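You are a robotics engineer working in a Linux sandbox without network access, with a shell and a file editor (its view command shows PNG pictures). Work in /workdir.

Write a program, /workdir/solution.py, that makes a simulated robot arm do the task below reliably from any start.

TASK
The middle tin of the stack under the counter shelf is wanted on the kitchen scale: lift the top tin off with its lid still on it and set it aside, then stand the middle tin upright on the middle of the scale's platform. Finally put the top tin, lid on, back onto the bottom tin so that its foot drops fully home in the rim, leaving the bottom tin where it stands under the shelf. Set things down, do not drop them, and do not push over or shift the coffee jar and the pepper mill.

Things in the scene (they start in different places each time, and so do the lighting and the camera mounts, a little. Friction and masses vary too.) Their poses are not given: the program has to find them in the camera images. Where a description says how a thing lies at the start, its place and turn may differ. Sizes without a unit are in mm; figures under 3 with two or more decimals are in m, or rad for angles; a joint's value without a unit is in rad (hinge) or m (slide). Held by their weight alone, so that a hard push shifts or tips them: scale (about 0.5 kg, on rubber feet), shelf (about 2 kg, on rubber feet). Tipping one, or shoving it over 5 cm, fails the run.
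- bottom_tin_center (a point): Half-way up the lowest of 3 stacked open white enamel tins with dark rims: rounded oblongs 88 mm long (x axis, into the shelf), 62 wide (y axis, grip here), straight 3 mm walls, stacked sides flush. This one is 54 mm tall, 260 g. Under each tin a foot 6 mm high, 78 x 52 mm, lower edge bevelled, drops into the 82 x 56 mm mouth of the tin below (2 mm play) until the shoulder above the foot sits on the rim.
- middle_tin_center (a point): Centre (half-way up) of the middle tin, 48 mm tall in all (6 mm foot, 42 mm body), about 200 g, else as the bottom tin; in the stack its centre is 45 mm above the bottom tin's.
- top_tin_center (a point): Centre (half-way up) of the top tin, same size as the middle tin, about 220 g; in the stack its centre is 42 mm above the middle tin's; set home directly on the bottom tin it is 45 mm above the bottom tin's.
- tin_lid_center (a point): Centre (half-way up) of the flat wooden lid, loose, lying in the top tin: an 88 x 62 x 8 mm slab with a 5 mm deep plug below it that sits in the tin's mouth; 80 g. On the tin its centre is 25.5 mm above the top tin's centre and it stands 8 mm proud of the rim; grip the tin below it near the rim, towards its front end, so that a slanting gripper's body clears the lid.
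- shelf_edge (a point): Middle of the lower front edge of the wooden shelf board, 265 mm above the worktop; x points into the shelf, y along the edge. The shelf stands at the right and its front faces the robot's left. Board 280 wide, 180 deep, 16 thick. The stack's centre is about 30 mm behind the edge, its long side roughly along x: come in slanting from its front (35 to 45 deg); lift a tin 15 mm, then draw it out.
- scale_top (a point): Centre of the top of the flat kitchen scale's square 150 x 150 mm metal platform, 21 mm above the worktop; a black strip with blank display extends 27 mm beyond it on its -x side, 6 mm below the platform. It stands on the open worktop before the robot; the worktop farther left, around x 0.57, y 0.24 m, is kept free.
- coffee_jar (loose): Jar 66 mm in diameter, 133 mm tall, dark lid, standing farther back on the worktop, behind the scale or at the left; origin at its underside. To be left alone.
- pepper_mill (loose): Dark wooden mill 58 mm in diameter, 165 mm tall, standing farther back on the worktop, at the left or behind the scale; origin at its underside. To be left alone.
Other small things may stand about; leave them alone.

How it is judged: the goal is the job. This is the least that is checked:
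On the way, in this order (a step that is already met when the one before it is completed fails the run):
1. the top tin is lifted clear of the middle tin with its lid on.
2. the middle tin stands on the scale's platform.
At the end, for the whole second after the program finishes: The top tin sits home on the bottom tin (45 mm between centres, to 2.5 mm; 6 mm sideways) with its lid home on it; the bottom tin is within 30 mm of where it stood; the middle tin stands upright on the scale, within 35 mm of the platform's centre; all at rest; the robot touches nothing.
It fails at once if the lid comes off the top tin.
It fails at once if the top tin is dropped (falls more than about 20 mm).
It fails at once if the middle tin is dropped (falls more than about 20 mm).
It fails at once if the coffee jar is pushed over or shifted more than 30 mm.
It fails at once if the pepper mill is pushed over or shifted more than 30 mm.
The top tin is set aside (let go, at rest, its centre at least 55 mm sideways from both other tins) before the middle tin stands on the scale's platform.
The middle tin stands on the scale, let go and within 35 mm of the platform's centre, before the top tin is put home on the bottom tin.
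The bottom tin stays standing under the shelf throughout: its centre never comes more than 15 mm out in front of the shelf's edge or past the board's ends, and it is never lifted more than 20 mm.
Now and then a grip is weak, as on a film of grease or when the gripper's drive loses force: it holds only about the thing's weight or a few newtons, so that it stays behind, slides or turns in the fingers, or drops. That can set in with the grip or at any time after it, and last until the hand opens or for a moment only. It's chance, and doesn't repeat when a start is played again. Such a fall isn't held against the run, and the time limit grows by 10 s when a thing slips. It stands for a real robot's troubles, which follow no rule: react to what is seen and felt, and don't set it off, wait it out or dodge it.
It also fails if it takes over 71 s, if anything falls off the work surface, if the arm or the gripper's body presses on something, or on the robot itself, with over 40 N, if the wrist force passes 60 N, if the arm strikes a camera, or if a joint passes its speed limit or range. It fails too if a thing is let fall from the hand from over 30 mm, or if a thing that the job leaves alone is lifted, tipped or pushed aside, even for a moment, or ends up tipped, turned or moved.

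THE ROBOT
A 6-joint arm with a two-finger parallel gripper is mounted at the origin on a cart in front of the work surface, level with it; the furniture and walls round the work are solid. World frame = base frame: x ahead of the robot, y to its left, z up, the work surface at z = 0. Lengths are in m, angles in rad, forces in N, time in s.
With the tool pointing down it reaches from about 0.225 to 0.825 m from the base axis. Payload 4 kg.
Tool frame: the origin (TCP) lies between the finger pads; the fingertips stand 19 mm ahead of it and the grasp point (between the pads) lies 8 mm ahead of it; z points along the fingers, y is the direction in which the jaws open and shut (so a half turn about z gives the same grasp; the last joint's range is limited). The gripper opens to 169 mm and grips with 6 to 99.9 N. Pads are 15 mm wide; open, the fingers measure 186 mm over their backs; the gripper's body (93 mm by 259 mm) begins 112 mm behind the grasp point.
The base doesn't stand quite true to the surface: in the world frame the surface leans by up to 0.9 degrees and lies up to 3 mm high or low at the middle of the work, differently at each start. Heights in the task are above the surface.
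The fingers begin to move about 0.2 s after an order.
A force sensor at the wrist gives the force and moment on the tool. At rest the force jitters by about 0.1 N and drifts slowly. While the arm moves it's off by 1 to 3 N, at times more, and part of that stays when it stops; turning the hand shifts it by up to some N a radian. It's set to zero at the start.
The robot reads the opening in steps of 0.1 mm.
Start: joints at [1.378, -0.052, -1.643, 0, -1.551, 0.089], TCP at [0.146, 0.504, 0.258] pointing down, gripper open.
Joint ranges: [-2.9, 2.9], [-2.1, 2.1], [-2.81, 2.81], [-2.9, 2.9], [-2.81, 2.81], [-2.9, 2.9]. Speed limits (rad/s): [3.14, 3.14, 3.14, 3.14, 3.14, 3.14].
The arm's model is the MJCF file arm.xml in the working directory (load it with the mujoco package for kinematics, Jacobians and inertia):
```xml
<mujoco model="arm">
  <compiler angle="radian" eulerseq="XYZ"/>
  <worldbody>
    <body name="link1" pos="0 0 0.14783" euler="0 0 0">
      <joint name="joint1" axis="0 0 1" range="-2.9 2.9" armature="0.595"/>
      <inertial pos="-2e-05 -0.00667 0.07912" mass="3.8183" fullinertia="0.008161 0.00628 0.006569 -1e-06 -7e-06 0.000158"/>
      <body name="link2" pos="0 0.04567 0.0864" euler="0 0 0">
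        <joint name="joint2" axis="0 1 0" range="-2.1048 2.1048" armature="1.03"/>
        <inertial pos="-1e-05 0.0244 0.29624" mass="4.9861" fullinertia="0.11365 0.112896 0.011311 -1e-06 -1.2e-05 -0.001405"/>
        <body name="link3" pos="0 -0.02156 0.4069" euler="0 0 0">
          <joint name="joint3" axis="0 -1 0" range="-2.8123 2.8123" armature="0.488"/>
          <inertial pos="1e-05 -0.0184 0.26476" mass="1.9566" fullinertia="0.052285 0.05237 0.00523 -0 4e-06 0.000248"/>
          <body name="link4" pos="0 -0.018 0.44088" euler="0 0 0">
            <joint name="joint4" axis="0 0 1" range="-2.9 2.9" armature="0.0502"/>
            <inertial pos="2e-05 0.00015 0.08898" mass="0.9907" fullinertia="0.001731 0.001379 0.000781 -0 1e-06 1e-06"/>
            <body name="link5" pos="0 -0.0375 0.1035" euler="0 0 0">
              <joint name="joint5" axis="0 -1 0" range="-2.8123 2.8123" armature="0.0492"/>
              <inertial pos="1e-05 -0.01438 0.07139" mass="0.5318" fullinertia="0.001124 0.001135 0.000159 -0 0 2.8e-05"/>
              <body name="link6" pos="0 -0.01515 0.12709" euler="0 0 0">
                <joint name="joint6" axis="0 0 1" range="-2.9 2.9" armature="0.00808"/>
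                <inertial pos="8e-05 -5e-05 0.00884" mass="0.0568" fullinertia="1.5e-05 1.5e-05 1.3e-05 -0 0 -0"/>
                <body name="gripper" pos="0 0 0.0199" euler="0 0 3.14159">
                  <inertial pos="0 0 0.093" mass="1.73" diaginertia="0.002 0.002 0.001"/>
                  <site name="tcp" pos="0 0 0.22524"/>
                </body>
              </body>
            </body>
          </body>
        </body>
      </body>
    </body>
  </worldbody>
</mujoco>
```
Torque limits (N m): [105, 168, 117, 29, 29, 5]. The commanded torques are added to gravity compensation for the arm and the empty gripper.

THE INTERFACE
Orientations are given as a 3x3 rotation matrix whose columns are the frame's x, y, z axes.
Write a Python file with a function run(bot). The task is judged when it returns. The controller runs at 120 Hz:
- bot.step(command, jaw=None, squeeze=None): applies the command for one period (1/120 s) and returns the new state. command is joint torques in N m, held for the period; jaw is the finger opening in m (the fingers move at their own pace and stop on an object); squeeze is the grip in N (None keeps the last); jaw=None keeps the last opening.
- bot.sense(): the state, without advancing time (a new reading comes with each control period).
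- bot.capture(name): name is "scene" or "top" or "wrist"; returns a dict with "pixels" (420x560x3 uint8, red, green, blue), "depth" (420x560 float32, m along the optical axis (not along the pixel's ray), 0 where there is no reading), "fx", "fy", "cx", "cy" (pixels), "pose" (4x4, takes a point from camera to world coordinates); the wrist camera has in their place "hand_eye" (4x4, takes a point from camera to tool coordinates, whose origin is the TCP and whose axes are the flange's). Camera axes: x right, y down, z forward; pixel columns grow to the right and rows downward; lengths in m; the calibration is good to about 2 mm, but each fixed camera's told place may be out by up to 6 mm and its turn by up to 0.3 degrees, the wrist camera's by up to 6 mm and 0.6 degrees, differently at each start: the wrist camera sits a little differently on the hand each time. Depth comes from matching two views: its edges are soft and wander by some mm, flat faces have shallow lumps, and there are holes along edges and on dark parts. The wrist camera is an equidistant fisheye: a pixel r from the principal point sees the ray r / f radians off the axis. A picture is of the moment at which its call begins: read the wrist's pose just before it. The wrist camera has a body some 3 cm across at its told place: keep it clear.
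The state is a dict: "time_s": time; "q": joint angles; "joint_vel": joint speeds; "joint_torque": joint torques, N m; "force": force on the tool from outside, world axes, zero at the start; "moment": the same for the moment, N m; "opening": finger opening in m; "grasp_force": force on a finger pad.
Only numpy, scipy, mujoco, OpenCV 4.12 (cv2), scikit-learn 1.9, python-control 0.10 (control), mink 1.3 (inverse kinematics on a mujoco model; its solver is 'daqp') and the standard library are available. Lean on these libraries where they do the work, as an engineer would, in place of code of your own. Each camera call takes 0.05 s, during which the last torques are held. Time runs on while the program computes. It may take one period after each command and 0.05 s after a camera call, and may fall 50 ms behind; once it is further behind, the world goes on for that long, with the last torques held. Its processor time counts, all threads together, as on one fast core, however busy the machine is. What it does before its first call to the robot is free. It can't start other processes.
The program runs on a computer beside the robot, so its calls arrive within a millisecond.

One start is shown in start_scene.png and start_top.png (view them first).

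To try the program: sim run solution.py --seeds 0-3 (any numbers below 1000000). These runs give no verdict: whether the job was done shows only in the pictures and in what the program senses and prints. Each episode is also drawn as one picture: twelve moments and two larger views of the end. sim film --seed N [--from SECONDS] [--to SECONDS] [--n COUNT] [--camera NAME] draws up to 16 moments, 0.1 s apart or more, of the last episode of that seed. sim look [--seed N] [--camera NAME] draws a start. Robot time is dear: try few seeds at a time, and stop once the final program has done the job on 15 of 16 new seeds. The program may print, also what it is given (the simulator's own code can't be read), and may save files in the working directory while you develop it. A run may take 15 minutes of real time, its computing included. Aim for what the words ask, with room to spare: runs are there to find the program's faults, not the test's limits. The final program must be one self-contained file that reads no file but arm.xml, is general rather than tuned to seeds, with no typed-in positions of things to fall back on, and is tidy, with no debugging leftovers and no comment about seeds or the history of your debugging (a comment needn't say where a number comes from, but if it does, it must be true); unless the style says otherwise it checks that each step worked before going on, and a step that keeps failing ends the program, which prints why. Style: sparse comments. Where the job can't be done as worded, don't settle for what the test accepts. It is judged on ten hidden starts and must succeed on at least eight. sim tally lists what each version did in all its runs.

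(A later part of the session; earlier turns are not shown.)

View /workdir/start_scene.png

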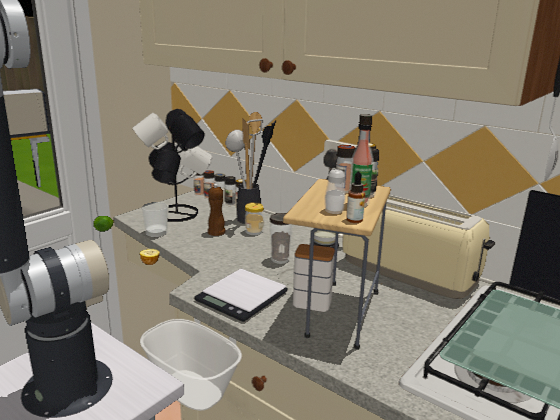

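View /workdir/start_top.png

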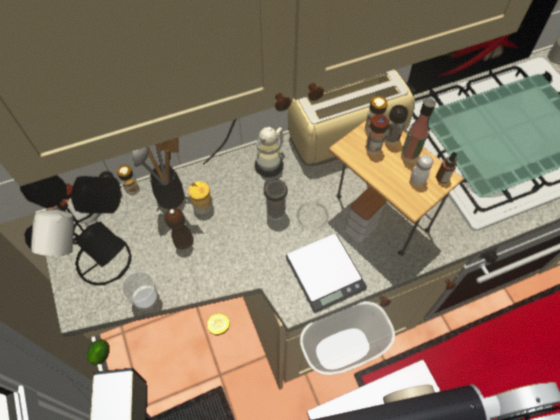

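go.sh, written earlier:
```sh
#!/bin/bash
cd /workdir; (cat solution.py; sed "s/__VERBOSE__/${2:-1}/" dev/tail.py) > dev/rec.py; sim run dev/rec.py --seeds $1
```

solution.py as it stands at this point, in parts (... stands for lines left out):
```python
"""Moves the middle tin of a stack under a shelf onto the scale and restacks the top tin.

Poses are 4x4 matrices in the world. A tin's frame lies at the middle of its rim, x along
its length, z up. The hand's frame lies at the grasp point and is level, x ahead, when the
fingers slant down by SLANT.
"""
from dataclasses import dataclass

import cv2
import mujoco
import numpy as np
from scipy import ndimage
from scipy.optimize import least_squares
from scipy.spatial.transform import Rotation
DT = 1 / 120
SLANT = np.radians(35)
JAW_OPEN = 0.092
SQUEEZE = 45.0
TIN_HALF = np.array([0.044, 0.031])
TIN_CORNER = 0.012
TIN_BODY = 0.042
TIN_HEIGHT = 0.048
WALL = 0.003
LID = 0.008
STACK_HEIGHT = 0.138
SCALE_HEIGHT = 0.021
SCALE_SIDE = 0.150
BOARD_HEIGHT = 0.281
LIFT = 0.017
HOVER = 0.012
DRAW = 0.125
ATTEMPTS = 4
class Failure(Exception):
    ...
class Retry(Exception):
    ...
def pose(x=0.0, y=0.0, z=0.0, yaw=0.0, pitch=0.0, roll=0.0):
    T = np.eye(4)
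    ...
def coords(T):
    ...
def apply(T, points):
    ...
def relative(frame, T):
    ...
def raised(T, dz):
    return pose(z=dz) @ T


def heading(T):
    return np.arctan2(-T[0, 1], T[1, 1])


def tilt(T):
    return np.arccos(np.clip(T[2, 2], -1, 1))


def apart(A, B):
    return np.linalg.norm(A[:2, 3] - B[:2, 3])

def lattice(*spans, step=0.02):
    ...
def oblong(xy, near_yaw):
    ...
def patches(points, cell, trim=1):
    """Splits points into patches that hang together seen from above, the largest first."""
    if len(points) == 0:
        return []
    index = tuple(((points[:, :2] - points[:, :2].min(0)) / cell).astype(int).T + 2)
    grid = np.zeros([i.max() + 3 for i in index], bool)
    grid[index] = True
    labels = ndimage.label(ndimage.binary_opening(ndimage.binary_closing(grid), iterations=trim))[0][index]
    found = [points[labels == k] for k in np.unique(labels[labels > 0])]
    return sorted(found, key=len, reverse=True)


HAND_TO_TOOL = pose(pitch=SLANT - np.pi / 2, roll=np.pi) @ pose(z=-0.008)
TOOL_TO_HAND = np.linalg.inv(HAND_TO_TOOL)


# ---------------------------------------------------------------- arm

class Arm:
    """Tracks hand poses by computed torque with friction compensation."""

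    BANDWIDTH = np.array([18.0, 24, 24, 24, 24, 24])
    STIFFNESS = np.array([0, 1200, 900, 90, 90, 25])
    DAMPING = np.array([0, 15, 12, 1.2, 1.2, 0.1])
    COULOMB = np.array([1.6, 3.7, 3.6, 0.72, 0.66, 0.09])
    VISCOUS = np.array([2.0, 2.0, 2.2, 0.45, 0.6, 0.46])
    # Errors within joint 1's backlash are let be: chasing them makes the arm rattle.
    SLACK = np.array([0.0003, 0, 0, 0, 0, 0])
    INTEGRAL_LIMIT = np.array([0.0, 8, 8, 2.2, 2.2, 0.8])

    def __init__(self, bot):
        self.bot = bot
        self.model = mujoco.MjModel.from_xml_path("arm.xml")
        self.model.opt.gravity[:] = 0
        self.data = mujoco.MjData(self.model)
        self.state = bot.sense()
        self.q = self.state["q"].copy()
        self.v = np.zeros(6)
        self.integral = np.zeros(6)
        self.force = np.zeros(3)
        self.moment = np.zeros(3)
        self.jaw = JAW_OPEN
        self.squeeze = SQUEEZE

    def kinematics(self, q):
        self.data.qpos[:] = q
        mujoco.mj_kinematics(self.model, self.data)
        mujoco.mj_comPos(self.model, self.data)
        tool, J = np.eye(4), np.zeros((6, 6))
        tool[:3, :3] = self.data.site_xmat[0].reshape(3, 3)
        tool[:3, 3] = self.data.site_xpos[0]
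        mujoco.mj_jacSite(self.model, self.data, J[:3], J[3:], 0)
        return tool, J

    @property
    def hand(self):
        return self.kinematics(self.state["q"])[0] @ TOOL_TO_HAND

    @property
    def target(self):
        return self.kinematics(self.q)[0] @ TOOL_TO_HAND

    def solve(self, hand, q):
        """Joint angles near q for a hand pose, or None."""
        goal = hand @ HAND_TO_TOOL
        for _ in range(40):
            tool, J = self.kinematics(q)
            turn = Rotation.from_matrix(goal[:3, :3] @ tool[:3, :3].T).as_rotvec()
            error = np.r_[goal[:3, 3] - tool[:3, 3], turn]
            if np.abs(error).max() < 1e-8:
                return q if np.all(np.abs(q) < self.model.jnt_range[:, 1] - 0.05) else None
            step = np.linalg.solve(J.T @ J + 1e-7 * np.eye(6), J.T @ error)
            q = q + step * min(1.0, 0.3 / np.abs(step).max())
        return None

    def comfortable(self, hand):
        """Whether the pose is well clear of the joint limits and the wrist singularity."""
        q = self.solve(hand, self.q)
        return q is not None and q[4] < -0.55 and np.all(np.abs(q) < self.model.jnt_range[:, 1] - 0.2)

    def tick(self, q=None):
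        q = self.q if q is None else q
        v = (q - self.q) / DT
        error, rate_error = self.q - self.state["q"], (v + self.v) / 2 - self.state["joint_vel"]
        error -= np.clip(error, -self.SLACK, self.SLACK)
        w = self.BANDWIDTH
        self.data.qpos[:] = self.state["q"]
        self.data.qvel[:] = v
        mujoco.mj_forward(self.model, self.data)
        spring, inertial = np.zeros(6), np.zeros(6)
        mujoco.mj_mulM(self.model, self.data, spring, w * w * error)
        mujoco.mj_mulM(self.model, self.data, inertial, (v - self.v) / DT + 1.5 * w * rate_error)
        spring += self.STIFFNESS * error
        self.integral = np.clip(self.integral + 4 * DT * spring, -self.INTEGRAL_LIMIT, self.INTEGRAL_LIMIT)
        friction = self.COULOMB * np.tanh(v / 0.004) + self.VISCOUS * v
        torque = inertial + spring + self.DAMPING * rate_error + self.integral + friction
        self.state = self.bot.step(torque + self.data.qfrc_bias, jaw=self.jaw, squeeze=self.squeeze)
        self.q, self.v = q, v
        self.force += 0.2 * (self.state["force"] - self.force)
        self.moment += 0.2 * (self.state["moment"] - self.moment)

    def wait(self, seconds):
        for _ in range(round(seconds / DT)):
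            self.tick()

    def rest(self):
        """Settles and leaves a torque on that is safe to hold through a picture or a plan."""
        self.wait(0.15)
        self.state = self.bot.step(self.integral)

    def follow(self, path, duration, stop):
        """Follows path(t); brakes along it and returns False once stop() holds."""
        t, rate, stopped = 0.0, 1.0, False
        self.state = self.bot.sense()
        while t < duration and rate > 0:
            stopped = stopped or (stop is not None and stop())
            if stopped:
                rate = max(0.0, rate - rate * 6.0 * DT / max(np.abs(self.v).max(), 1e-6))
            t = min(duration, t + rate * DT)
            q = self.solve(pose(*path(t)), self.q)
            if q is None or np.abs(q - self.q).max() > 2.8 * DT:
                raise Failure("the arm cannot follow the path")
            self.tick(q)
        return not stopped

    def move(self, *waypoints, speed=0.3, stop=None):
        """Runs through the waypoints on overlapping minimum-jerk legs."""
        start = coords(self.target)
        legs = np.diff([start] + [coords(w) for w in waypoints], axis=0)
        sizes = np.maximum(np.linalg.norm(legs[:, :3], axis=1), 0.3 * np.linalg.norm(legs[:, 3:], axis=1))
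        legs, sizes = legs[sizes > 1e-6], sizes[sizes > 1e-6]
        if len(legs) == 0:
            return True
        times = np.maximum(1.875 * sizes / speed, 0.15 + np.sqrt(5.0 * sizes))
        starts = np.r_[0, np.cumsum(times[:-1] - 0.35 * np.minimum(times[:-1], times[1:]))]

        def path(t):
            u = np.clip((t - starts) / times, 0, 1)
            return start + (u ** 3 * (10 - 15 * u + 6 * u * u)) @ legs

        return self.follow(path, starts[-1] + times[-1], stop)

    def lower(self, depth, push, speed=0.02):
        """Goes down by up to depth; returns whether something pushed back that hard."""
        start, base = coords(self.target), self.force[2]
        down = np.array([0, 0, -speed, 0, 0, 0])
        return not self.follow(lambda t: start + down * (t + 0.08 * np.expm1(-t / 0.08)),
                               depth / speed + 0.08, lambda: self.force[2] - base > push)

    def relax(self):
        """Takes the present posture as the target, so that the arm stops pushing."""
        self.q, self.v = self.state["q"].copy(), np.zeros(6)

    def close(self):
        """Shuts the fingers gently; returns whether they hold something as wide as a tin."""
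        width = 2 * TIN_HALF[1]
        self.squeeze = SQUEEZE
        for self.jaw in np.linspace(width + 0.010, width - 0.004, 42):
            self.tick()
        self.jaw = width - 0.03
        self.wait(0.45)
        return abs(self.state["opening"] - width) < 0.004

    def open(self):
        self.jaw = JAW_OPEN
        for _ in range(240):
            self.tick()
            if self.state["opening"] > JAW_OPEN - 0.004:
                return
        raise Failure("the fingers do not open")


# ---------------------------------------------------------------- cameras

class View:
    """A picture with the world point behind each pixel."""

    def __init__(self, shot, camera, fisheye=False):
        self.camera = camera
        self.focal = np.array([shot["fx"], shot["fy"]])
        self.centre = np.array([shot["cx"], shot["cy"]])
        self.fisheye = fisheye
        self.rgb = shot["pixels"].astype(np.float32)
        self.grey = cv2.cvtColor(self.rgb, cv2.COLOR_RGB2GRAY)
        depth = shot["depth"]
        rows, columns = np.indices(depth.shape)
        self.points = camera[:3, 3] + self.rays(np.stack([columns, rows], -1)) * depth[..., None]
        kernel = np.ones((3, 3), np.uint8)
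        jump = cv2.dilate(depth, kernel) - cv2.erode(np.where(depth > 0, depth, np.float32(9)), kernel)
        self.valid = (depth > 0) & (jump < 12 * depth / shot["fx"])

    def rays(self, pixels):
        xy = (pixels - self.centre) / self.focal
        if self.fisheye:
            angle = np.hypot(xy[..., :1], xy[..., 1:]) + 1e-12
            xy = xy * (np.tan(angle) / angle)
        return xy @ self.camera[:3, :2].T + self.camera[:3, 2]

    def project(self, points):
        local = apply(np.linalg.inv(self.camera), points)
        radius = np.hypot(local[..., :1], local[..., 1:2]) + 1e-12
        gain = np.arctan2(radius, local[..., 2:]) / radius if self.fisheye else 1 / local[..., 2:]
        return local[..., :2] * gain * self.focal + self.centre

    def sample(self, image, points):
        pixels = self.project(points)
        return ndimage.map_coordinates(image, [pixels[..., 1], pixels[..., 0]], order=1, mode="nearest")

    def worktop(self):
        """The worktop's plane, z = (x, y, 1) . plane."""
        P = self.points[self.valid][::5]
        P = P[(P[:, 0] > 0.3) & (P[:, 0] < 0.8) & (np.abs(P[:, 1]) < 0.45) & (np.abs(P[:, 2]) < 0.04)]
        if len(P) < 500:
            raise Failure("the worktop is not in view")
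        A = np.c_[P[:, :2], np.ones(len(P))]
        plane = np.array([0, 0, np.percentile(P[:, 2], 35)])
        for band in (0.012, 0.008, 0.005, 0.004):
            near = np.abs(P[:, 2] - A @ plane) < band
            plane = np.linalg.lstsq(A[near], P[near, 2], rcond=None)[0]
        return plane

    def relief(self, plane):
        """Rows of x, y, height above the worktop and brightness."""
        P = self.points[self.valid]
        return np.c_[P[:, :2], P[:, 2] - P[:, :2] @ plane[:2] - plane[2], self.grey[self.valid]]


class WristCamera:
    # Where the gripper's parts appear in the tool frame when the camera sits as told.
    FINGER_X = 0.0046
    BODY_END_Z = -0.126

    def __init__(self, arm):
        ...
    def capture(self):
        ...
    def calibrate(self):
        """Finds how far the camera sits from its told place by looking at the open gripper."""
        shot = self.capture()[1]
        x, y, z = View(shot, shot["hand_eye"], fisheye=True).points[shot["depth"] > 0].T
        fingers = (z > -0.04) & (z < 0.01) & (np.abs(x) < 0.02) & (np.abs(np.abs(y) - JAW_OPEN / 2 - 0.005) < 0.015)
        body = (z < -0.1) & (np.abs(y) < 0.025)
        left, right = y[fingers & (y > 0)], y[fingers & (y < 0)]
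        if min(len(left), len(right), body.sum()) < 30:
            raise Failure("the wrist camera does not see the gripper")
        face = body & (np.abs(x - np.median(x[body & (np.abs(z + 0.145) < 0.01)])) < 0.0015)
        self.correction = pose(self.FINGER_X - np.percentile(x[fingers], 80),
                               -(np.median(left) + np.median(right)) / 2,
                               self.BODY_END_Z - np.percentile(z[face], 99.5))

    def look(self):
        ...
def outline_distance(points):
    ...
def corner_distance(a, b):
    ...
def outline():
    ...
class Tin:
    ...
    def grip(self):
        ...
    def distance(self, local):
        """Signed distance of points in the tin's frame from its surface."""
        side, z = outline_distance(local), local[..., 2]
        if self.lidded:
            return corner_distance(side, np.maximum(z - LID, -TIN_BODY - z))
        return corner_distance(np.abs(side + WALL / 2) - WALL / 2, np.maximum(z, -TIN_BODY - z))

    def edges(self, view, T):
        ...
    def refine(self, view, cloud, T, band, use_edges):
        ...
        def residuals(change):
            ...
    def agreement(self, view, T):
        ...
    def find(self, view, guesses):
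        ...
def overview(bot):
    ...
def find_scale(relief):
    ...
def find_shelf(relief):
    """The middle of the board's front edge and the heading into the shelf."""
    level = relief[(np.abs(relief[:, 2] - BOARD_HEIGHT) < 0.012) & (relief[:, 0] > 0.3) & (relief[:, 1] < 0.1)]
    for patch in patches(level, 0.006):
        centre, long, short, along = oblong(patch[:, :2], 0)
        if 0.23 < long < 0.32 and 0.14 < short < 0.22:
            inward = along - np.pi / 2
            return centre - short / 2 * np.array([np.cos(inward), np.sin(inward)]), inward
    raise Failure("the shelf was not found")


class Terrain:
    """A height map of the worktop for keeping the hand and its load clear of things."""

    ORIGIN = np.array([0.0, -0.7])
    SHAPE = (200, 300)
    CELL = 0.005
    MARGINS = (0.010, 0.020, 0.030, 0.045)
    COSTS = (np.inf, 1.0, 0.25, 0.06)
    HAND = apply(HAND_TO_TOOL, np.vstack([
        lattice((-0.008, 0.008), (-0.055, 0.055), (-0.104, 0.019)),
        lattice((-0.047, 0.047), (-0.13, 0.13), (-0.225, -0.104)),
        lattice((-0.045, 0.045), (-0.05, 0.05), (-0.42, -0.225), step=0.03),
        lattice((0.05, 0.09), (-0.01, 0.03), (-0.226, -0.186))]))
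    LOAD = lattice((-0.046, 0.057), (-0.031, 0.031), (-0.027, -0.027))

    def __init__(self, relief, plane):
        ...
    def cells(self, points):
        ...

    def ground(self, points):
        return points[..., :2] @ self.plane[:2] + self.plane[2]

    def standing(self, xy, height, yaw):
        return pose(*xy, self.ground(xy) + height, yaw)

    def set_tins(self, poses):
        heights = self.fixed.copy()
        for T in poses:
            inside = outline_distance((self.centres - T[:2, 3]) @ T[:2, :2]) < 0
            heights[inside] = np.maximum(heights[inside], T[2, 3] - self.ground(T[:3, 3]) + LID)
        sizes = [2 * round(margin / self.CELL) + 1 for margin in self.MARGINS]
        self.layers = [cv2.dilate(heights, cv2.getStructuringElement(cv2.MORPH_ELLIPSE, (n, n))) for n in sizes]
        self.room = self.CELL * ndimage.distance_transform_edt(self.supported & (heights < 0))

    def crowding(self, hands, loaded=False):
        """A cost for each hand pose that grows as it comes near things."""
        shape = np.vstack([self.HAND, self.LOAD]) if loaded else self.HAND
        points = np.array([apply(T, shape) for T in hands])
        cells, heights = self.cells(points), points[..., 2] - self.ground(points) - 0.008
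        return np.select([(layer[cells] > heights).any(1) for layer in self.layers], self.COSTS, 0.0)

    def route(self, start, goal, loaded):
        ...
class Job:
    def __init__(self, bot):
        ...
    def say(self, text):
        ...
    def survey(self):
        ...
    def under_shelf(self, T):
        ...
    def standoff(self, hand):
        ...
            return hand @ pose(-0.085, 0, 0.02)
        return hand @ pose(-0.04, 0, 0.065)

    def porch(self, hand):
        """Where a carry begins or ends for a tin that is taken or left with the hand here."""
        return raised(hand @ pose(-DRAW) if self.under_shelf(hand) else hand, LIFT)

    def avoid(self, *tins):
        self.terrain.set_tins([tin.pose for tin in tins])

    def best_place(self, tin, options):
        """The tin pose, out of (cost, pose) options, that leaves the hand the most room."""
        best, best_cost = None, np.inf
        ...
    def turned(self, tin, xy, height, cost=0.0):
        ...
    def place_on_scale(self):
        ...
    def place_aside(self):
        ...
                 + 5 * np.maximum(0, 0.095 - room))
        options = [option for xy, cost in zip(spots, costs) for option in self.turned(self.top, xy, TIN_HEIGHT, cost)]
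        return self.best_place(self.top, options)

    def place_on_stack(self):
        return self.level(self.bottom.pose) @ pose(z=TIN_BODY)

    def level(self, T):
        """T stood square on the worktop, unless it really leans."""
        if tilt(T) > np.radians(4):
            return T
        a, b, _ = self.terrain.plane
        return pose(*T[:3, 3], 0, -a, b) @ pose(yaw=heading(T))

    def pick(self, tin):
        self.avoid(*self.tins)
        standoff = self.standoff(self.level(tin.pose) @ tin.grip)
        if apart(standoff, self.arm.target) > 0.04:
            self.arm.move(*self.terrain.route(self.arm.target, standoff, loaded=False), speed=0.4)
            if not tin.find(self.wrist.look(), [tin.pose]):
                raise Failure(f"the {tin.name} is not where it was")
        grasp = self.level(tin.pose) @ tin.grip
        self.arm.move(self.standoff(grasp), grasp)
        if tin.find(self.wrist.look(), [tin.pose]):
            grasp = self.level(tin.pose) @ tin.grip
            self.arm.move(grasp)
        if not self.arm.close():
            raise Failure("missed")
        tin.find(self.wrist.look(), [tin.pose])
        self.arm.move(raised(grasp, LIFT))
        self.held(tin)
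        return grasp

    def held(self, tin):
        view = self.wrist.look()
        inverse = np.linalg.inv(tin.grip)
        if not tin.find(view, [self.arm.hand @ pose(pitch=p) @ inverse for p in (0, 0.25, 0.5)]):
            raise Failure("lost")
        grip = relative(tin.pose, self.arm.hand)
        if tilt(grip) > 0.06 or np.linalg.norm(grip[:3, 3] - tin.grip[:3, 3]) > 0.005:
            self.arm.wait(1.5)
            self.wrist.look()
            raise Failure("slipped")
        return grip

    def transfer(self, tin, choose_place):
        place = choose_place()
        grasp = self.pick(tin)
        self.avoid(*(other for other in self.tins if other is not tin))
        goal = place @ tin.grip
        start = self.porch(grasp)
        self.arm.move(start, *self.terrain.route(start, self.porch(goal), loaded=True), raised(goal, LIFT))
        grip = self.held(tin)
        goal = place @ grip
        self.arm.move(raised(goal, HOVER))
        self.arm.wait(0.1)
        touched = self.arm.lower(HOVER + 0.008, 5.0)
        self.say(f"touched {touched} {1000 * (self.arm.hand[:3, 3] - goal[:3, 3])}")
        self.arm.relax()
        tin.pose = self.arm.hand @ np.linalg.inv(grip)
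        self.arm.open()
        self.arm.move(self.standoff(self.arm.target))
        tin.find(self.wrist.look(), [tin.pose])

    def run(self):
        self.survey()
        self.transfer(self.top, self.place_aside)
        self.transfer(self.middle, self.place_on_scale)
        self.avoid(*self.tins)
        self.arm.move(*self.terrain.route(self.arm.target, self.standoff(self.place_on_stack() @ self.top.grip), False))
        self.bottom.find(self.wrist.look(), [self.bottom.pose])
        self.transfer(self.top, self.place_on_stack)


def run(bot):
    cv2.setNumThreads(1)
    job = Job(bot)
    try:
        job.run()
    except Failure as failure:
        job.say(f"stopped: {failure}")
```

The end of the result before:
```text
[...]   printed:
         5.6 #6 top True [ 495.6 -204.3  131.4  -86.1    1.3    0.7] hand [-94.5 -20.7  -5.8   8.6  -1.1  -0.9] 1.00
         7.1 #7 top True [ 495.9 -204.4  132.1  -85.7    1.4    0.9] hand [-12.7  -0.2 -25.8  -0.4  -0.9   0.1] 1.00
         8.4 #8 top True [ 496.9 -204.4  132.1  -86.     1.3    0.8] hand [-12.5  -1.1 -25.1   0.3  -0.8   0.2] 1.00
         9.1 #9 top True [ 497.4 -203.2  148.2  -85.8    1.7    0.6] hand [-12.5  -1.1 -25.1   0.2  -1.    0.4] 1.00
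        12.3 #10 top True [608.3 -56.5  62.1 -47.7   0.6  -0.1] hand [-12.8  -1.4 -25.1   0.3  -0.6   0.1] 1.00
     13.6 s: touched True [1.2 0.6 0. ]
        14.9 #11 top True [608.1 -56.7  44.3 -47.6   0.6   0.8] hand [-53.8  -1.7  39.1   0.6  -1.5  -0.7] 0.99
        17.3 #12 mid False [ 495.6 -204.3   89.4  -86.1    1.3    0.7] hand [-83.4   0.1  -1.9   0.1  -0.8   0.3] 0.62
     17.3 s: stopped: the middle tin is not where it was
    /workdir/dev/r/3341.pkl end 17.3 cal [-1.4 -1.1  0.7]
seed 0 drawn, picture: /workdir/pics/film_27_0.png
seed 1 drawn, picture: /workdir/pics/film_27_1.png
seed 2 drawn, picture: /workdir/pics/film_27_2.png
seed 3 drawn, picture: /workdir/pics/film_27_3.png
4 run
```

```bash
cd /workdir; cat > dev/v6.py <<'E'
import sys,glob,pickle;sys.path.insert(0,'.')
from solution import *
import matplotlib.pyplot as plt
f,ax=plt.subplots(2,3,figsize=(16,10))
d=pickle.load(open('dev/r/15371.pkl','rb'));k,n,ok,T,g,cam=d['F'][-1];c=d['C'][k][2];v=View(c,cam,True)
ax[0,0].imshow(c['pixels'][80:300,170:390]);P=apply(np.linalg.inv(T),v.points[v.valid])*1e3
m=(abs(P[:,1])<12)&(abs(P[:,0])<70)&(P[:,2]<20);ax[0,1].plot(P[m,0],P[m,2],'.',ms=2)
m=(abs(P[:,1])<50)&(abs(P[:,0])<15)&(P[:,2]<20);ax[0,2].plot(P[m,1],P[m,2],'.',ms=2)
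d=pickle.load(open('dev/r/2434.pkl','rb'))
ax[1,0].imshow(d['C'][0][2]['pixels']);ax[1,1].imshow(d['C'][5][2]['pixels'])
class B:
    i=-1
    def capture(s,n):s.i+=1;return d['C'][s.i][2]
t=Terrain(overview(B()),np.zeros(3));t.set_tins([]);ax[1,2].imshow(np.where(t.fixed>0,-.03,t.room)[::-1,::-1],cmap='turbo',extent=(.8,-.7,0,1));ax[1,2].set_xlim(.6,-.3);print(t.room.max())
plt.tight_layout();plt.savefig('dev/l.png',dpi=75)
E
python dev/v6.py
```

View /workdir/dev/l.png

```text
0.09013878188659973
```

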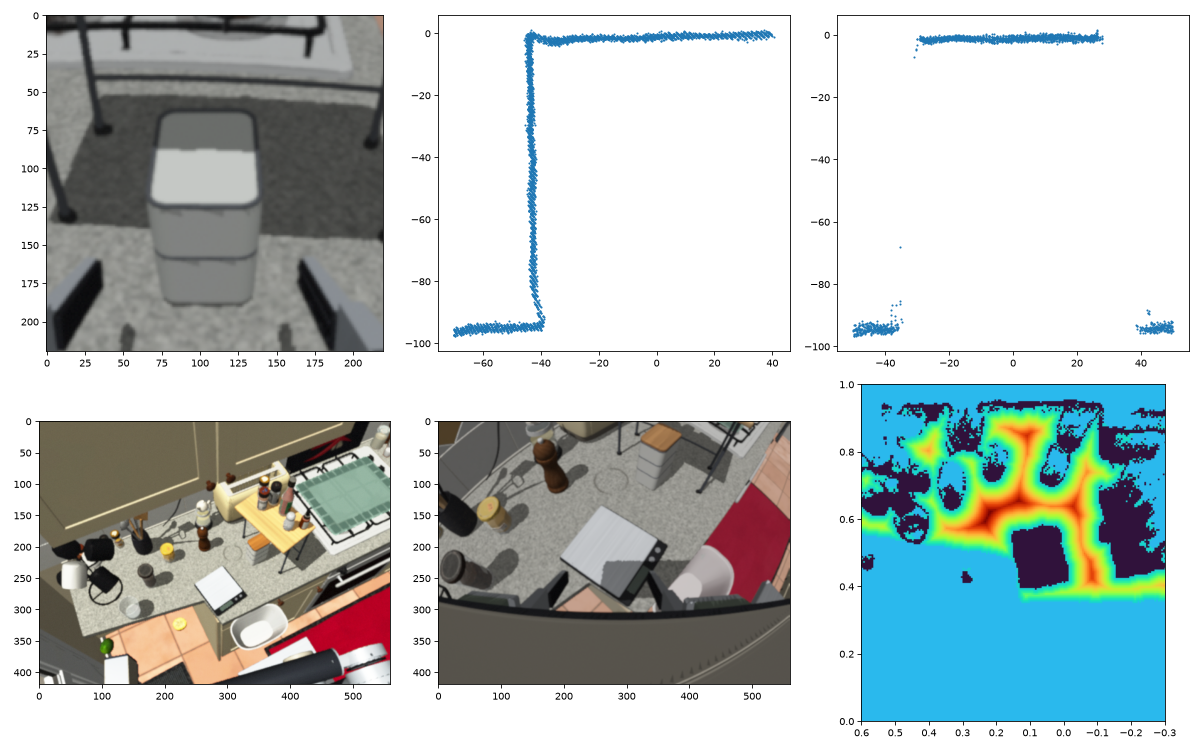

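```bash
cd /workdir; python - <<'E'
s=open('solution.py').read()
def rep(a,b):
    global s
    assert a in s,a
    s=s.replace(a,b)
def between(a,b,new):
    global s
    i=s.index(a);j=s.index(b,i);s=s[:i]+new+s[j:]
between("        side, z = outline_distance(local)","    def edges",'''        z = local[..., 2]
        top = LID if self.lidded else -0.0015
        return corner_distance(outline_distance(local), np.maximum(z - top, -TIN_BODY - z))

    def low_end(self):
        """The middle of the lower of the foot's two short edges."""
        ends = apply(self.pose, np.array([[-0.04, 0, -TIN_HEIGHT], [0.04, 0, -TIN_HEIGHT]]))
        return ends[ends[:, 2].argmin()]

''')
rep('''        self.force = np.zeros(3)
        self.moment = np.zeros(3)
''','''        self.loads = deque([0.0], maxlen=7)
''')
rep("from dataclasses","from collections import deque\nfrom dataclasses")
between("        self.force += 0.2","\n    def wait",'''        jaw_axis = self.data.site_xmat[0].reshape(3, 3)[:, 1]
        self.loads.append(self.state["moment"] @ jaw_axis / self.LEVER)
''')
rep('''2.2, 2.2, 0.8])
''','''2.2, 2.2, 0.8])
    LEVER = 0.22
''')
rep('''    def solve(self''','''    @property
    def load(self):
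        """Upward force at the fingers, less an offset, from the wrist's moment."""
        return np.median(self.loads)

    @property
    def holding(self):
        return abs(self.state["opening"] - 2 * TIN_HALF[1]) < 0.004

    def bump(self, force):
        """A stop condition: the load has changed by this much from now."""
        base = self.load
        return lambda: abs(self.load - base) > force

    def solve(self''')
rep("start, base = coords(self.target), self.force[2]","start = coords(self.target)")
rep("lambda: self.force[2] - base > push)","self.bump(push))")
rep("push, speed=0.02)","push, speed=0.016)")
rep('''        """Shuts the fingers gently; returns whether they hold something as wide as a tin."""
''','')
rep('''        self.wait(0.45)
        return abs(self.state["opening"] - width) < 0.004
''','''        self.wait(0.35)
''')
rep("    FINGER_X = 0.0046\n","    FINGER_X = 0.0046\n    FINGER_Y = 0.001\n")
rep("-(np.median(left)","self.FINGER_Y - (np.median(left)")
rep('''def tilt(T):
    return np.arccos(np.clip(T[2, 2], -1, 1))''','''def tilt(T):
    return np.degrees(np.arccos(np.clip(T[2, 2], -1, 1)))''')
between("    def set_tins","        sizes = [2",'''    def set_tins(self, tins):
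        heights = self.fixed.copy()
        for tin in tins:
            T = tin.pose
            inside = outline_distance((self.centres - T[:2, 3]) @ T[:2, :2]) < 0
            heights[inside] = np.maximum(heights[inside], T[2, 3] - self.ground(T[:3, 3]) + LID * tin.lidded)
''')
rep('''    def crowding(self''','''    def footing(self, T):
        """How much bare worktop there is round a tin standing at T."""
        return self.room[self.cells(apply(T, self.FOOTPRINT))].min()

    def crowding(self''')
rep('''(-0.027, -0.027))
''','''(-0.027, -0.027))
    FOOTPRINT = lattice((-0.04, 0.04), (-0.028, 0.028), (0, 0))
''')
between("    def avoid(self","def run(bot)",'''    def level(self, T):
        """T stood square on the worktop, unless it really leans."""
        if tilt(T) > 4:
            return T
        a, b, _ = self.terrain.plane
        return pose(*T[:3, 3], 0, -a, b) @ pose(yaw=heading(T))

    def others(self, tin):
        return [other for other in self.tins if other is not tin]

    def travel(self, goal):
        """Takes the empty hand to goal."""
        if apart(goal, self.arm.target) < 0.04:
            waypoints = [goal]
        else:
            self.terrain.set_tins(self.tins)
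            waypoints = self.terrain.route(self.arm.target, goal, loaded=False)
        if not self.arm.move(*waypoints, speed=0.4, stop=self.arm.bump(12)):
            raise Failure("the hand ran into something")

    # Choosing places

    def best_place(self, tin, options):
        """The tin pose, out of (cost, xy, height) options, that leaves the hand the most room."""
        now = heading(tin.pose)
        turned = [(cost + 0.1 * abs(yaw - now), xy, height, yaw)
                  for cost, xy, height in options for yaw in (now, *np.radians(np.arange(-100, 21, 12)))]
        best, best_cost = None, np.inf
        for cost, xy, height, yaw in sorted(turned, key=lambda option: option[0]):
            if cost >= best_cost:
                break
            T = self.terrain.standing(xy, height + TIN_HEIGHT, yaw)
            if height == 0:
                footing = self.terrain.footing(T)
                cost += 12 * max(0, 0.04 - footing)
                if footing < 0.015 or cost >= best_cost:
                    continue
            hands = [T @ tin.grip, self.standoff(T @ tin.grip)]
            cost += self.terrain.crowding(hands).max()
            if cost < best_cost and all(self.arm.comfortable(hand) for hand in hands):
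                best, best_cost = T, cost
        if best is None:
            raise Failure(f"there is no room to set the {tin.name} down")
        return self.level(best)

    def bare_spots(self, near):
        spots = near + lattice((-0.25, 0.25), (-0.4, 0.55), step=0.015)
        spots = spots[self.terrain.room[self.terrain.cells(spots)] > 0.045]
        return spots, np.linalg.norm(spots - near, axis=1)

    def place_aside(self):
        """Bare worktop near the stack, if possible off the middle tin's way to the scale."""
        weighed = self.terrain.standing(self.scale, SCALE_HEIGHT + TIN_HEIGHT, heading(self.middle.pose))
        self.terrain.set_tins([replace(self.middle, pose=weighed), self.middle])
        porch = self.porch(self.middle.pose)[:2, 3]
        spots, costs = self.bare_spots(porch)
        off_way = np.linalg.norm(spots[:, None] - np.linspace(porch, self.scale, 12), axis=2).min(1)
        costs += 4 * np.maximum(0, 0.11 - off_way)
        return self.best_place(self.top, [(cost, xy, 0) for cost, xy in zip(costs, spots)])

    def place_on_scale(self):
        self.terrain.set_tins(self.others(self.middle))
        return self.best_place(self.middle, [(0, self.scale, SCALE_HEIGHT)])

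    def place_on_stack(self):
        if apart(self.top.pose, self.bottom.pose) > 0.06:
            self.travel(self.standoff(raised(self.level(self.bottom.pose), 0.025)))
            self.locate(self.bottom)
        return self.level(self.bottom.pose) @ pose(z=TIN_BODY)

    def place_nearby(self, tin, near):
        self.terrain.set_tins(self.others(tin))
        options = [(cost, xy, 0) for xy, cost in zip(*self.bare_spots(near))]
        if tin is self.middle:
            options.append((np.linalg.norm(self.scale - near) - 0.15, self.scale, SCALE_HEIGHT))
        return self.best_place(tin, options)

    # Looking

    def candidates(self, tin, view):
        """Likely poses of a tin: where it was last, then the tin-like lumps around there."""
        yield tin.pose
        cloud = view.points[view.valid]
        heights = cloud[:, 2] - self.terrain.ground(cloud)
        cloud = cloud[(heights > 0.035) & (heights < 0.17)
                      & (np.linalg.norm(cloud[:, :2] - tin.pose[:2, 3], axis=1) < 0.3)]
        for other in self.others(tin):
            cloud = cloud[other.distance(apply(np.linalg.inv(other.pose), cloud)) > 0.008]
        for lump in patches(cloud, 0.004, trim=3)[:4]:
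            top = lump[lump[:, 2] > np.percentile(lump[:, 2], 95) - 0.025]
            centre, long, short, yaw = oblong(top[:, :2], heading(self.arm.hand))
            if long < 0.13 and short > 0.035:
                yield pose(*centre, np.median(top[:, 2]) - LID * tin.lidded, yaw)

    def locate(self, tin):
        """Finds a tin that is not in the hand, stepping back for a wider view if need be."""
        for wider in (False, True):
            if wider:
                here = self.arm.target
                self.arm.move(raised(here @ pose(-0.04, pitch=0.2), 0.07), stop=self.arm.bump(12))
            view = self.wrist.look()
            if tin.find(view, self.candidates(tin, view)) and tilt(tin.pose) < 35:
                return
        raise Failure(f"the {tin.name} is not to be seen upright" + (" with its lid on" if tin.lidded else ""))

    def grip_on(self, tin):
        """Looks at a tin in the fingers; returns the hand in the tin's frame, or None."""
        view = self.wrist.look()
        hand = self.arm.hand
        guesses = [hand @ pose(z=z, pitch=pitch) @ np.linalg.inv(tin.grip)
                   for pitch in (0, 0.3, -0.3, 0.6, 0.9) for z in (0, -0.015)]
        if not (self.arm.holding and tin.find(view, guesses)):
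            return None
        # The pads square the tin up: it can only slide between them and turn about the jaw axis.
        x, _, z, _, pitch, _ = coords(relative(hand, tin.pose))
        return np.linalg.inv(pose(x, 0, z, pitch=pitch if abs(pitch) > np.radians(2.5) else 0))

    def check_grip(self, tin, slide=0.004, turn=4):
        grip = self.grip_on(tin)
        if grip is None:
            raise Retry(f"the {tin.name} is not seen in the fingers")
        slid = np.linalg.norm(grip[:3, 3] - tin.grip[:3, 3])
        if slid > slide or tilt(grip) > turn:
            raise Retry(f"the {tin.name} slid {1000 * slid:.0f} mm and turned {tilt(grip):.0f} deg in the fingers")
        return grip

    def stands(self, tin, height):
        rim = tin.pose[2, 3] - self.terrain.ground(tin.pose[:3, 3])
        return tilt(tin.pose) < 5 and abs(rim - TIN_HEIGHT - height) < 0.007

    def top_is_aside(self):
        return (self.stands(self.top, 0) and apart(self.top.pose, self.middle.pose) > 0.09
                and not self.under_shelf(self.top.pose))

    def middle_is_on_scale(self):
        return self.stands(self.middle, SCALE_HEIGHT) and np.linalg.norm(self.middle.pose[:2, 3] - self.scale) < 0.015

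    def top_is_home(self):
        seat = relative(self.level(self.bottom.pose), self.top.pose)
        return abs(seat[2, 3] - TIN_BODY) < 0.002 and np.linalg.norm(seat[:2, 3]) < 0.008 and tilt(seat) < 3.5

    # Handling

    def pick(self, tin):
        self.travel(self.standoff(self.level(tin.pose) @ tin.grip))
        self.locate(tin)
        self.grasp = self.level(tin.pose) @ tin.grip
        if not self.arm.move(self.standoff(self.grasp), self.grasp, stop=self.arm.bump(6)):
            raise Retry(f"the hand met something on its way to the {tin.name}")
        if tin.find(self.wrist.look(), [tin.pose]):
            self.grasp = self.level(tin.pose) @ tin.grip
            self.arm.move(self.grasp)
        self.arm.close()
        if not self.arm.holding or self.arm.state["grasp_force"] < SQUEEZE / 2:
            raise Retry(f"the fingers have no firm hold of the {tin.name}")
        self.arm.move(raised(self.grasp, LIFT))
        self.check_grip(tin)
        if self.arm.state["grasp_force"] < SQUEEZE / 2:
            raise Retry(f"the grip on the {tin.name} has gone weak")

    def carry(self, tin, *waypoints):
        bumped = self.arm.bump(6)
        if not self.arm.move(*waypoints, stop=lambda: bumped() or not self.arm.holding):
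            raise Retry(f"the {tin.name} " + ("met something" if self.arm.holding else "fell from the fingers"))

    def bring(self, tin, goal):
        if apart(goal, self.grasp) > 0.05:
            start = self.porch(self.grasp)
            self.terrain.set_tins(self.others(tin))
            route = self.terrain.route(start, self.porch(goal), loaded=True)
            if self.under_shelf(self.grasp):
                self.carry(tin, start)
                self.check_grip(tin)
            self.carry(tin, *route)
            if self.under_shelf(goal):
                self.check_grip(tin)
        self.carry(tin, raised(goal, LIFT))

    def put(self, tin, place):
        """Lowers the tin until it bears; over the bottom tin, tries again if the foot lands on the rim."""
        seating = self.under_shelf(place)
        for dx, dy in ((0, 0), (0.0025, 0), (-0.0025, 0), (0, 0.0025), (0, -0.0025)):
            grip = self.check_grip(tin, slide=0.008, turn=6)
            goal = place @ pose(dx, dy) @ grip
            self.arm.move(raised(goal, HOVER))
            self.arm.wait(0.1)
            if not self.arm.lower(HOVER + (0.004 if seating else 0.008), 4.0 if seating else 2.5):
                self.say(f"the {tin.name} did not push back")
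            if not seating or self.arm.hand[2, 3] < goal[2, 3] + 0.0025:
                self.release(tin)
                return
            self.say("the foot landed on the rim")
            self.arm.move(raised(goal, HOVER))
        raise Retry("the foot does not drop into the rim")

    def release(self, tin):
        if self.arm.state["opening"] < JAW_OPEN - 0.01:
            tin.pose = self.arm.hand @ np.linalg.inv(tin.grip)
        self.arm.relax()
        self.arm.open()
        self.arm.move(self.standoff(self.arm.target))
        self.locate(tin)

    def rescue(self, tin):
        """Sets down a tin that sits badly in the fingers: back in its place, or else nearby."""
        if apart(self.arm.hand, self.grasp) < 0.01:
            self.arm.move(self.grasp, speed=0.03, stop=self.arm.bump(6))
            return
        if self.grip_on(tin) is None:
            if not self.arm.holding:
                return
            tin.pose = self.arm.hand @ pose(pitch=0.5) @ np.linalg.inv(tin.grip)
        hand = self.arm.target
        sag = max(0, hand[2, 3] - tin.low_end()[2] - TIN_HEIGHT - tin.grip[2, 3])
        out = hand @ pose(min(0, 0.02 - DRAW - relative(self.shelf, hand)[0, 3]))
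        goal = raised(self.place_nearby(tin, out[:2, 3]) @ tin.grip, LIFT)
        self.carry(tin, *(raised(T, sag) for T in (hand, out, *self.terrain.route(out, goal, loaded=True))))
        self.arm.wait(0.1)
        self.arm.lower(LIFT + sag + 0.004, 2.5, speed=0.025)

    def lay_flat(self, tin):
        """Lets a tin that rests on one end swing level between lightly shut fingers."""
        if self.grip_on(tin) is None or tilt(tin.pose) < 6:
            return
        self.arm.relax()
        self.arm.squeeze = 6.0
        self.arm.wait(0.25)
        hand, end = self.arm.target, tin.low_end()
        lean = coords(tin.pose)[4]
        reach = apply(hand, np.array([-0.006, 0, 0.004])) - end
        shifts = [Rotation.from_rotvec(-share * lean * hand[:3, 1]).apply(reach) - reach for share in (0.5, 1)]
        self.arm.move(*(pose(*shift) @ hand for shift in shifts), speed=0.06, stop=self.arm.bump(12))

    def recover(self, tin):
        if self.arm.holding:
            try:
                self.rescue(tin)
                self.lay_flat(tin)
            except Retry as trouble:
                self.say(trouble)
        self.release(tin)

    def transfer(self, tin, choose_place, done, where):
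        for _ in range(ATTEMPTS):
            place = choose_place()
            try:
                self.pick(tin)
                self.bring(tin, place @ tin.grip)
                self.put(tin, place)
            except Retry as trouble:
                self.say(trouble)
                self.recover(tin)
            if done():
                self.say(f"the {tin.name} stands {where}")
                return
        raise Failure(f"the {tin.name} does not stand {where} after {ATTEMPTS} tries")

    def run(self):
        self.survey()
        self.transfer(self.top, self.place_aside, self.top_is_aside, "aside")
        self.transfer(self.middle, self.place_on_scale, self.middle_is_on_scale, "on the middle of the scale")
        self.transfer(self.top, self.place_on_stack, self.top_is_home, "home on the bottom tin")


''')
rep("import dataclass","import dataclass, replace")
open('solution.py','w').write(s)
t=open('dev/tail.py').read()
t=t.replace("    finally:\n","""    finally:
        j = J[0]
        try: print('seat', coords(relative(j.level(j.bottom.pose), j.top.pose)) * _U, 'scale', (j.middle.pose[:2, 3] - j.scale) * 1e3)
        except Exception: pass
        r.capture('scene'); r.capture('top')
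""")
open('dev/tail.py','w').write(t)
E
dev/go.sh 0-3
```

```text
seed 0: ran (37.36 s, 0.52 s of it while the program computed)
  peaks (forces smoothed over 0.04 s; joint_speed as a share of its limit): {'wrist_N': 4.82, 'joint_speed': 0.4}
  printed:
         4.7 #6 top True [ 539.2 -217.7  137.4  -84.4    2.    -0. ] hand [-97.  -10.9  -4.1  -3.6  -2.    0.1] 0.99
         5.6 #7 top True [ 539.  -217.8  137.3  -84.5    2.2    0. ] hand [-97.9   0.1  -7.2   0.1  -1.4   0.2] 1.00
         6.7 #8 top True [ 538.3 -218.5  137.6  -84.6    2.     0.1] hand [-14.4   1.3 -25.5   0.2  -1.1   0.3] 1.00
         8.3 #9 top True [ 537.9 -219.   154.1  -84.3    2.1    0.3] hand [-13.    0.2 -25.4  -0.3  -1.3  -0. ] 1.00
         9.4 #10 top True [526.5 -94.7 156.8 -84.    1.3   0.3] hand [-13.5   0.4 -25.5  -0.5  -0.5  -0. ] 1.00
        11.9 #11 top True [571.4 130.2  69.9 -52.1   1.4   0.3] hand [-13.3   0.1 -25.5   0.2  -0.9   0.3] 1.00
        14.7 #12 top True [572.  131.   51.1 -51.8   1.6   0.3] hand [-54.1  -0.5  38.1  -0.   -1.3   0.3] 1.00
     14.7 s: the top tin stands aside
        16.3 #13 mid True [ 538.8 -216.7   95.4  -84.2    0.3    0.4] hand [-83.2   0.8  -0.4  -0.2   0.5  -0.1] 0.99
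        17.5 #14 mid True [ 538.1 -217.4   95.5  -84.3    0.7    0.1] hand [  0.    1.4 -21.1   0.2   0.1   0.3] 1.00
        19.1 #15 mid True [ 537.4 -218.   112.   -84.1    0.7    0.2] hand [  1.5   0.3 -21.   -0.3   0.1   0. ] 0.99
        20.2 #16 mid True [525.7 -93.2 114.2 -84.4   1.    0.2] hand [  1.8   0.2 -21.    0.2  -0.2   0.1] 1.00
        22.4 #17 mid True [494.  -30.7  88.1 -84.5   0.9   0.2] hand [  1.7   0.2 -21.    0.1  -0.1   0. ] 0.99
        25.1 #18 mid True [495.2 -30.6  70.9 -84.4   0.7  -0.1] hand [-38.1  -0.6  43.4   0.1  -0.2   0.4] 0.99
     25.1 s: the middle tin stands on the middle of the scale
        26.4 #19 bot True [ 538.9 -216.1   53.9  -84.3    0.2    0.3] hand [-84.6   0.8  45.3  -0.    0.6  -0. ] 0.97
        28.0 #20 top True [571.9 131.   51.2 -51.8   1.6   0.1] hand [-53.8  -0.6  38.9  -0.   -1.1   0.5] 1.00
        29.1 #21 top True [571.9 130.4  50.7 -51.7   1.5   0.3] hand [-14.    1.1 -24.6   0.   -1.    0.4] 1.00
        30.7 #22 top True [572.2 130.6  67.2 -52.1   1.7   0.4] hand [-13.   -0.1 -25.4   0.3  -1.    0.4] 1.00
     32.9 s: the top tin met something
        33.1 #23 top True [527.4 -92.4 118.1 -83.9   1.2   0.1] hand [-13.2   0.3 -25.4  -0.1  -0.9   0.1] 1.00
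     33.5 s: the top tin met something
        34.8 #24 top False [525.3 -90.1 118.3 -84.4   1.1   0.3] hand [-53.    0.   39.8   0.1  -0.   -0.1] 0.05
        35.8 #25 top False [525.3 -90.1 118.3 -84.4   1.1   0.3] hand [-94.5   0.4 109.8   0.1  11.4  -0. ] 0.07
     35.8 s: stopped: the top tin is not to be seen upright with its lid on
    seat [-127.6   -0.7   62.6   -0.1    0.3    0. ] scale [1.  0.1]
    /workdir/dev/r/15371.pkl end 35.8 cal [ 1.5 -1.2  0.8]
seed 1: ran (39.41 s, 0.31 s of it while the program computed)
  peaks (forces smoothed over 0.04 s; joint_speed as a share of its limit): {'wrist_N': 4.8, 'joint_speed': 0.46}
  printed:
         5.5 #6 top True [ 486.  -267.5  137.9  -76.7    1.3   -1.1] hand [-93.2 -12.1  -5.7   3.1  -1.4   1. ] 1.00
         6.3 #7 top True [ 486.3 -267.4  137.8  -76.3    1.5   -0.9] hand [-97.6   0.3  -7.   -0.5  -1.2   0.3] 0.99
         7.5 #8 top True [ 486.  -267.6  138.3  -76.6    1.2   -0.6] hand [-12.7  -0.  -25.8   0.3  -0.9  -0.1] 1.00
         9.0 #9 top True [ 485.3 -267.3  154.5  -76.3    1.4   -0.9] hand [-12.4   0.6 -25.1  -0.4  -1.    0.2] 1.00
        10.2 #10 top True [ 457.2 -145.9  156.2  -76.6    0.7   -0.9] hand [-12.9   0.2 -25.3   0.1  -0.4   0.2] 1.00
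        12.4 #11 top True [ 574.7 -131.2   64.4  -64.3    1.    -1. ] hand [-12.7   0.4 -25.2   0.3  -0.5   0.3] 1.00
        15.1 #12 top True [ 575.4 -129.2   47.   -64.     1.2   -0.5] hand [-53.4   0.2  39.3   0.2  -0.9  -0.1] 1.00
     15.1 s: the top tin stands aside
        16.3 #13 mid True [ 485.6 -267.    95.6  -76.7    0.5   -0.8] hand [-82.6   0.8  -1.    0.1  -0.2   0. ] 0.99
        17.5 #14 mid True [ 485.2 -267.2   96.   -76.7    0.9   -0.8] hand [  2.2   0.2 -21.4  -0.1  -0.6   0.1] 1.00
        19.0 #15 mid True [ 484.9 -267.1  112.1  -76.5    0.9   -0.6] hand [  2.1   0.2 -20.7  -0.1  -0.5  -0.1] 1.00
        20.2 #16 mid True [ 456.1 -145.1  113.6  -76.9    0.    -0.8] hand [  2.3   0.4 -20.8   0.3   0.3   0.1] 0.99
        23.2 #17 mid True [507.8 112.1  86.6 -76.6   0.1  -0.8] hand [  2.3   0.3 -20.8  -0.1   0.2   0.1] 0.98
        25.9 #18 mid True [508.1 112.   68.6 -76.4  -0.2  -0.7] hand [-37.1   0.4  44.6  -0.3   0.4  -0. ] 0.99
     25.9 s: the middle tin stands on the middle of the scale
        27.7 #19 bot True [ 485.  -266.8   53.8  -76.4    0.8   -0.8] hand [-84.7   0.9  44.5  -0.3  -0.4   0.1] 0.99
        28.9 #20 top True [ 575.3 -129.2   47.1  -63.8    1.1   -0.7] hand [-53.4  -0.   39.4  -0.2  -0.6   0.1] 1.00
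        30.1 #21 top True [ 575.4 -129.5   47.2  -64.     0.9   -0.8] hand [-13.3   0.4 -25.    0.3  -0.5   0.2] 1.00
        31.6 #22 top True [ 575.5 -130.4   64.1  -64.2    1.1   -0.7] hand [-14.    0.4 -25.4   0.1  -0.6   0.1] 1.00
        34.0 #23 top True [ 456.4 -147.1  114.   -76.5    0.6   -0.6] hand [-14.2   0.2 -25.4   0.   -0.3  -0.1] 1.00
        35.1 #24 top True [ 485.4 -268.3  112.9  -76.7    1.3   -1. ] hand [-13.7   0.3 -25.4   0.2  -1.    0.3] 1.00
        37.9 #25 top True [ 486.9 -267.    96.   -76.     0.8   -0.7] hand [-99.4   0.5  -6.1  -0.2  -0.8  -0.1] 1.00
     37.9 s: the top tin stands home on the bottom tin
    seat [ 0.4  1.2 42.3  0.4  0.4  0.1] scale [-0.   0.1]
    /workdir/dev/r/31025.pkl end 37.9 cal [ 1.4  4.3 -0.7]
seed 2: ran (41.19 s, 0.48 s of it while the program computed)
  peaks (forces smoothed over 0.04 s; joint_speed as a share of its limit): {'wrist_N': 4.6, 'joint_speed': 0.44}
  printed:
         4.7 #6 top True [ 561.5 -155.6  134.4  -84.7    0.9    0.1] hand [-97.2 -22.3  -5.    9.6  -0.8  -0.3] 1.00
         6.0 #7 top True [ 561.8 -155.3  134.5  -84.7    0.9    0.1] hand [-98.4  -0.2  -5.7  -0.   -0.3   0.2] 1.00
         7.1 #8 top True [ 562.3 -155.   134.4  -84.8    0.9    0.3] hand [-14.2  -0.1 -25.    0.3  -0.3  -0.1] 1.00
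         8.7 #9 top True [ 561.9 -155.   150.1  -85.     1.2    0.1] hand [-14.3   0.4 -24.8   0.2  -0.5   0.1] 1.00
         9.8 #10 top True [551.  -32.  152.3 -85.1   1.2   0.5] hand [-14.3   0.1 -24.8   0.3  -0.6  -0.3] 1.00
        13.1 #11 top True [595.5 236.5  65.6 -16.1   0.3   0.3] hand [-14.5   0.4 -24.9   0.2  -0.3   0.3] 1.00
        15.8 #12 top True [594.2 237.5  48.4 -15.7   0.6   1. ] hand [-55.1   0.9  39.9  -0.1  -0.7  -0.5] 0.99
     15.8 s: the top tin stands aside
        17.7 #13 mid True [ 561.8 -154.2   91.8  -84.9   -0.     0.3] hand [-82.9  -0.4   0.4   0.4   0.6  -0.1] 0.99
        18.9 #14 mid True [ 562.3 -154.    91.8  -84.6    0.5    0.6] hand [  0.4  -0.2 -21.   -0.2   0.1  -0.4] 0.99
        20.4 #15 mid True [ 562.1 -154.3  107.9  -84.7    0.5    0.4] hand [  0.4   0.6 -20.7   0.2   0.2  -0.2] 0.99
        21.6 #16 mid True [550.3 -30.9 109.8 -84.6   0.8   0.5] hand [  0.8   0.5 -20.8   0.   -0.2  -0.3] 0.99
        23.9 #17 mid True [490.7  69.2  84.5 -75.8   0.5   0.6] hand [  0.5   0.6 -20.7  -0.2   0.1  -0.3] 1.00
        26.6 #18 mid True [490.9  69.8  67.3 -75.7   0.1   0.8] hand [-39.3   1.4  44.3  -0.2   0.2  -0.5] 1.00
     26.6 s: the middle tin stands on the middle of the scale
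        27.9 #19 bot True [ 562.2 -153.7   49.7  -84.5    0.1    0.4] hand [-84.5   0.   46.5  -0.1   0.5  -0.2] 1.00
        29.8 #20 top True [594.1 237.5  48.5 -15.8   0.6   0.6] hand [-53.3  -0.2  39.4   0.   -0.5   0.1] 1.00
        30.9 #21 top True [594.1 237.5  48.6 -16.    0.5   0.7] hand [-13.    0.4 -25.    0.3  -0.5  -0.1] 1.00
        32.5 #22 top True [594.4 236.7  65.2 -16.4   0.3   0.3] hand [-13.5   0.4 -25.3   0.3  -0.2   0.4] 1.00
        35.8 #23 top True [549.2 -28.8 110.2 -84.7   1.2   0.2] hand [-13.2   0.4 -25.3   0.3  -0.6  -0.1] 1.00
        36.9 #24 top True [ 562.  -153.4  109.1  -84.7    0.5    0.1] hand [-13.7   0.3 -25.3   0.3   0.1   0.1] 1.00
        39.7 #25 top True [ 562.3 -154.1   92.7  -84.4    0.4    0.4] hand [-99.    0.6  -5.7   0.2  -0.2  -0.2] 1.00
     39.7 s: the top tin stands home on the bottom tin
    seat [-0.   0.3 42.9  0.1 -0.2  0.2] scale [-0.3 -0.7]
    /workdir/dev/r/2434.pkl end 39.7 cal [ 3.5 -0.8 -2.8]
seed 3: ran (43.54 s, 0.28 s of it while the program computed)
  peaks (forces smoothed over 0.04 s; joint_speed as a share of its limit): {'wrist_N': 5.34, 'joint_speed': 0.5}
  printed:
         5.6 #6 top True [ 494.8 -204.5  131.4  -85.8    1.3    0.9] hand [-94.1 -20.2  -5.7   8.4  -1.1  -1.1] 1.00
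         6.6 #7 top True [ 495.4 -204.5  131.4  -85.6    1.4    0.9] hand [-97.6  -0.2  -6.6  -0.3  -0.9   0.1] 1.00
         7.7 #8 top True [ 494.9 -204.4  132.   -85.8    1.3    0.7] hand [-12.6   0.5 -25.8   0.2  -0.8   0.3] 1.00
         9.3 #9 top True [ 495.3 -203.2  148.2  -85.7    1.5    0.8] hand [-12.6  -0.2 -25.1  -0.   -0.9   0.2] 1.00
        10.5 #10 top True [486.1 -80.3 150.5 -85.8   0.7   0.8] hand [-13.2  -0.2 -25.4   0.   -0.1   0.1] 1.00
        12.9 #11 top True [589.2 -49.6  62.  -52.3   0.4   0.8] hand [-13.   -0.2 -25.2   0.3  -0.5   0.3] 1.00
        15.6 #12 top True [589.8 -47.7  44.1 -51.6   0.7   1.3] hand [-53.4  -0.7  39.1  -0.2  -1.   -0.3] 1.00
     15.6 s: the top tin stands aside
        17.9 #13 mid True [ 495.9 -203.1   89.   -86.1    0.3    0.8] hand [-82.1  -1.5  -0.1   0.3   0.2   0.1] 0.99
        19.1 #14 mid True [ 495.5 -203.2   89.8  -85.6   -0.     1.1] hand [  1.7   0.4 -21.6  -0.6   0.6  -0.1] 0.99
        20.8 #15 mid True [ 495.7 -202.2  106.5  -85.6    0.4    0.9] hand [  2.6  -0.1 -21.    0.1   0.1   0.2] 1.00
        22.0 #16 mid True [486.  -78.5 108.  -85.5  -0.    1.1] hand [  2.2  -0.2 -21.1  -0.1   0.5  -0.1] 0.98
        25.0 #17 mid True [486.4 192.9  83.6 -76.   -0.1   1. ] hand [  2.3  -0.1 -21.   -0.1   0.4   0.1] 0.99
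        27.8 #18 mid True [486.6 192.8  64.7 -76.2  -0.2   0.8] hand [-35.9  -0.5  44.2  -0.    0.5   0.2] 1.00
     27.8 s: the middle tin stands on the middle of the scale
        30.6 #19 bot True [ 496.8 -202.7   47.7  -85.9   -0.5    1.1] hand [-83.1  -1.6  46.5   0.1   1.   -0.1] 0.98
        32.9 #20 top True [589.6 -47.7  44.2 -51.7   0.7   0.8] hand [-53.1  -0.4  39.3   0.   -0.9   0.3] 1.00
        34.0 #21 top True [589.5 -48.1  44.2 -51.7   0.4   0.7] hand [-13.    0.4 -25.    0.1  -0.6   0.4] 1.00
        35.5 #22 top True [589.6 -48.   60.1 -52.1   0.8   0.6] hand [-12.8  -0.1 -25.1   0.4  -0.7   0.6] 1.00
        38.1 #23 top True [487.5 -78.7 108.  -86.3   0.8   0.7] hand [-13.2  -0.3 -25.1   0.5  -0.3   0.2] 1.00
        39.3 #24 top True [ 496.2 -203.3  106.4  -86.     1.6    0.8] hand [-12.7  -0.1 -24.9   0.1  -1.1   0.2] 1.00
        42.0 #25 top True [ 497.5 -203.    89.5  -85.8    1.4    1.2] hand [-97.8  -0.8  -6.    0.1  -1.1  -0.2] 1.00
     42.0 s: the top tin stands home on the bottom tin
    seat [ 0.   1.4 41.8  0.   0.9  0.3] scale [ 0.8 -0.6]
    /workdir/dev/r/3341.pkl end 42.0 cal [-1.4 -0.1  0.7]
seed 0 drawn, picture: /workdir/pics/film_31_0.png
seed 1 drawn, picture: /workdir/pics/film_31_1.png
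seed 2 drawn, picture: /workdir/pics/film_31_2.png
seed 3 drawn, picture: /workdir/pics/film_31_3.png
4 run
```

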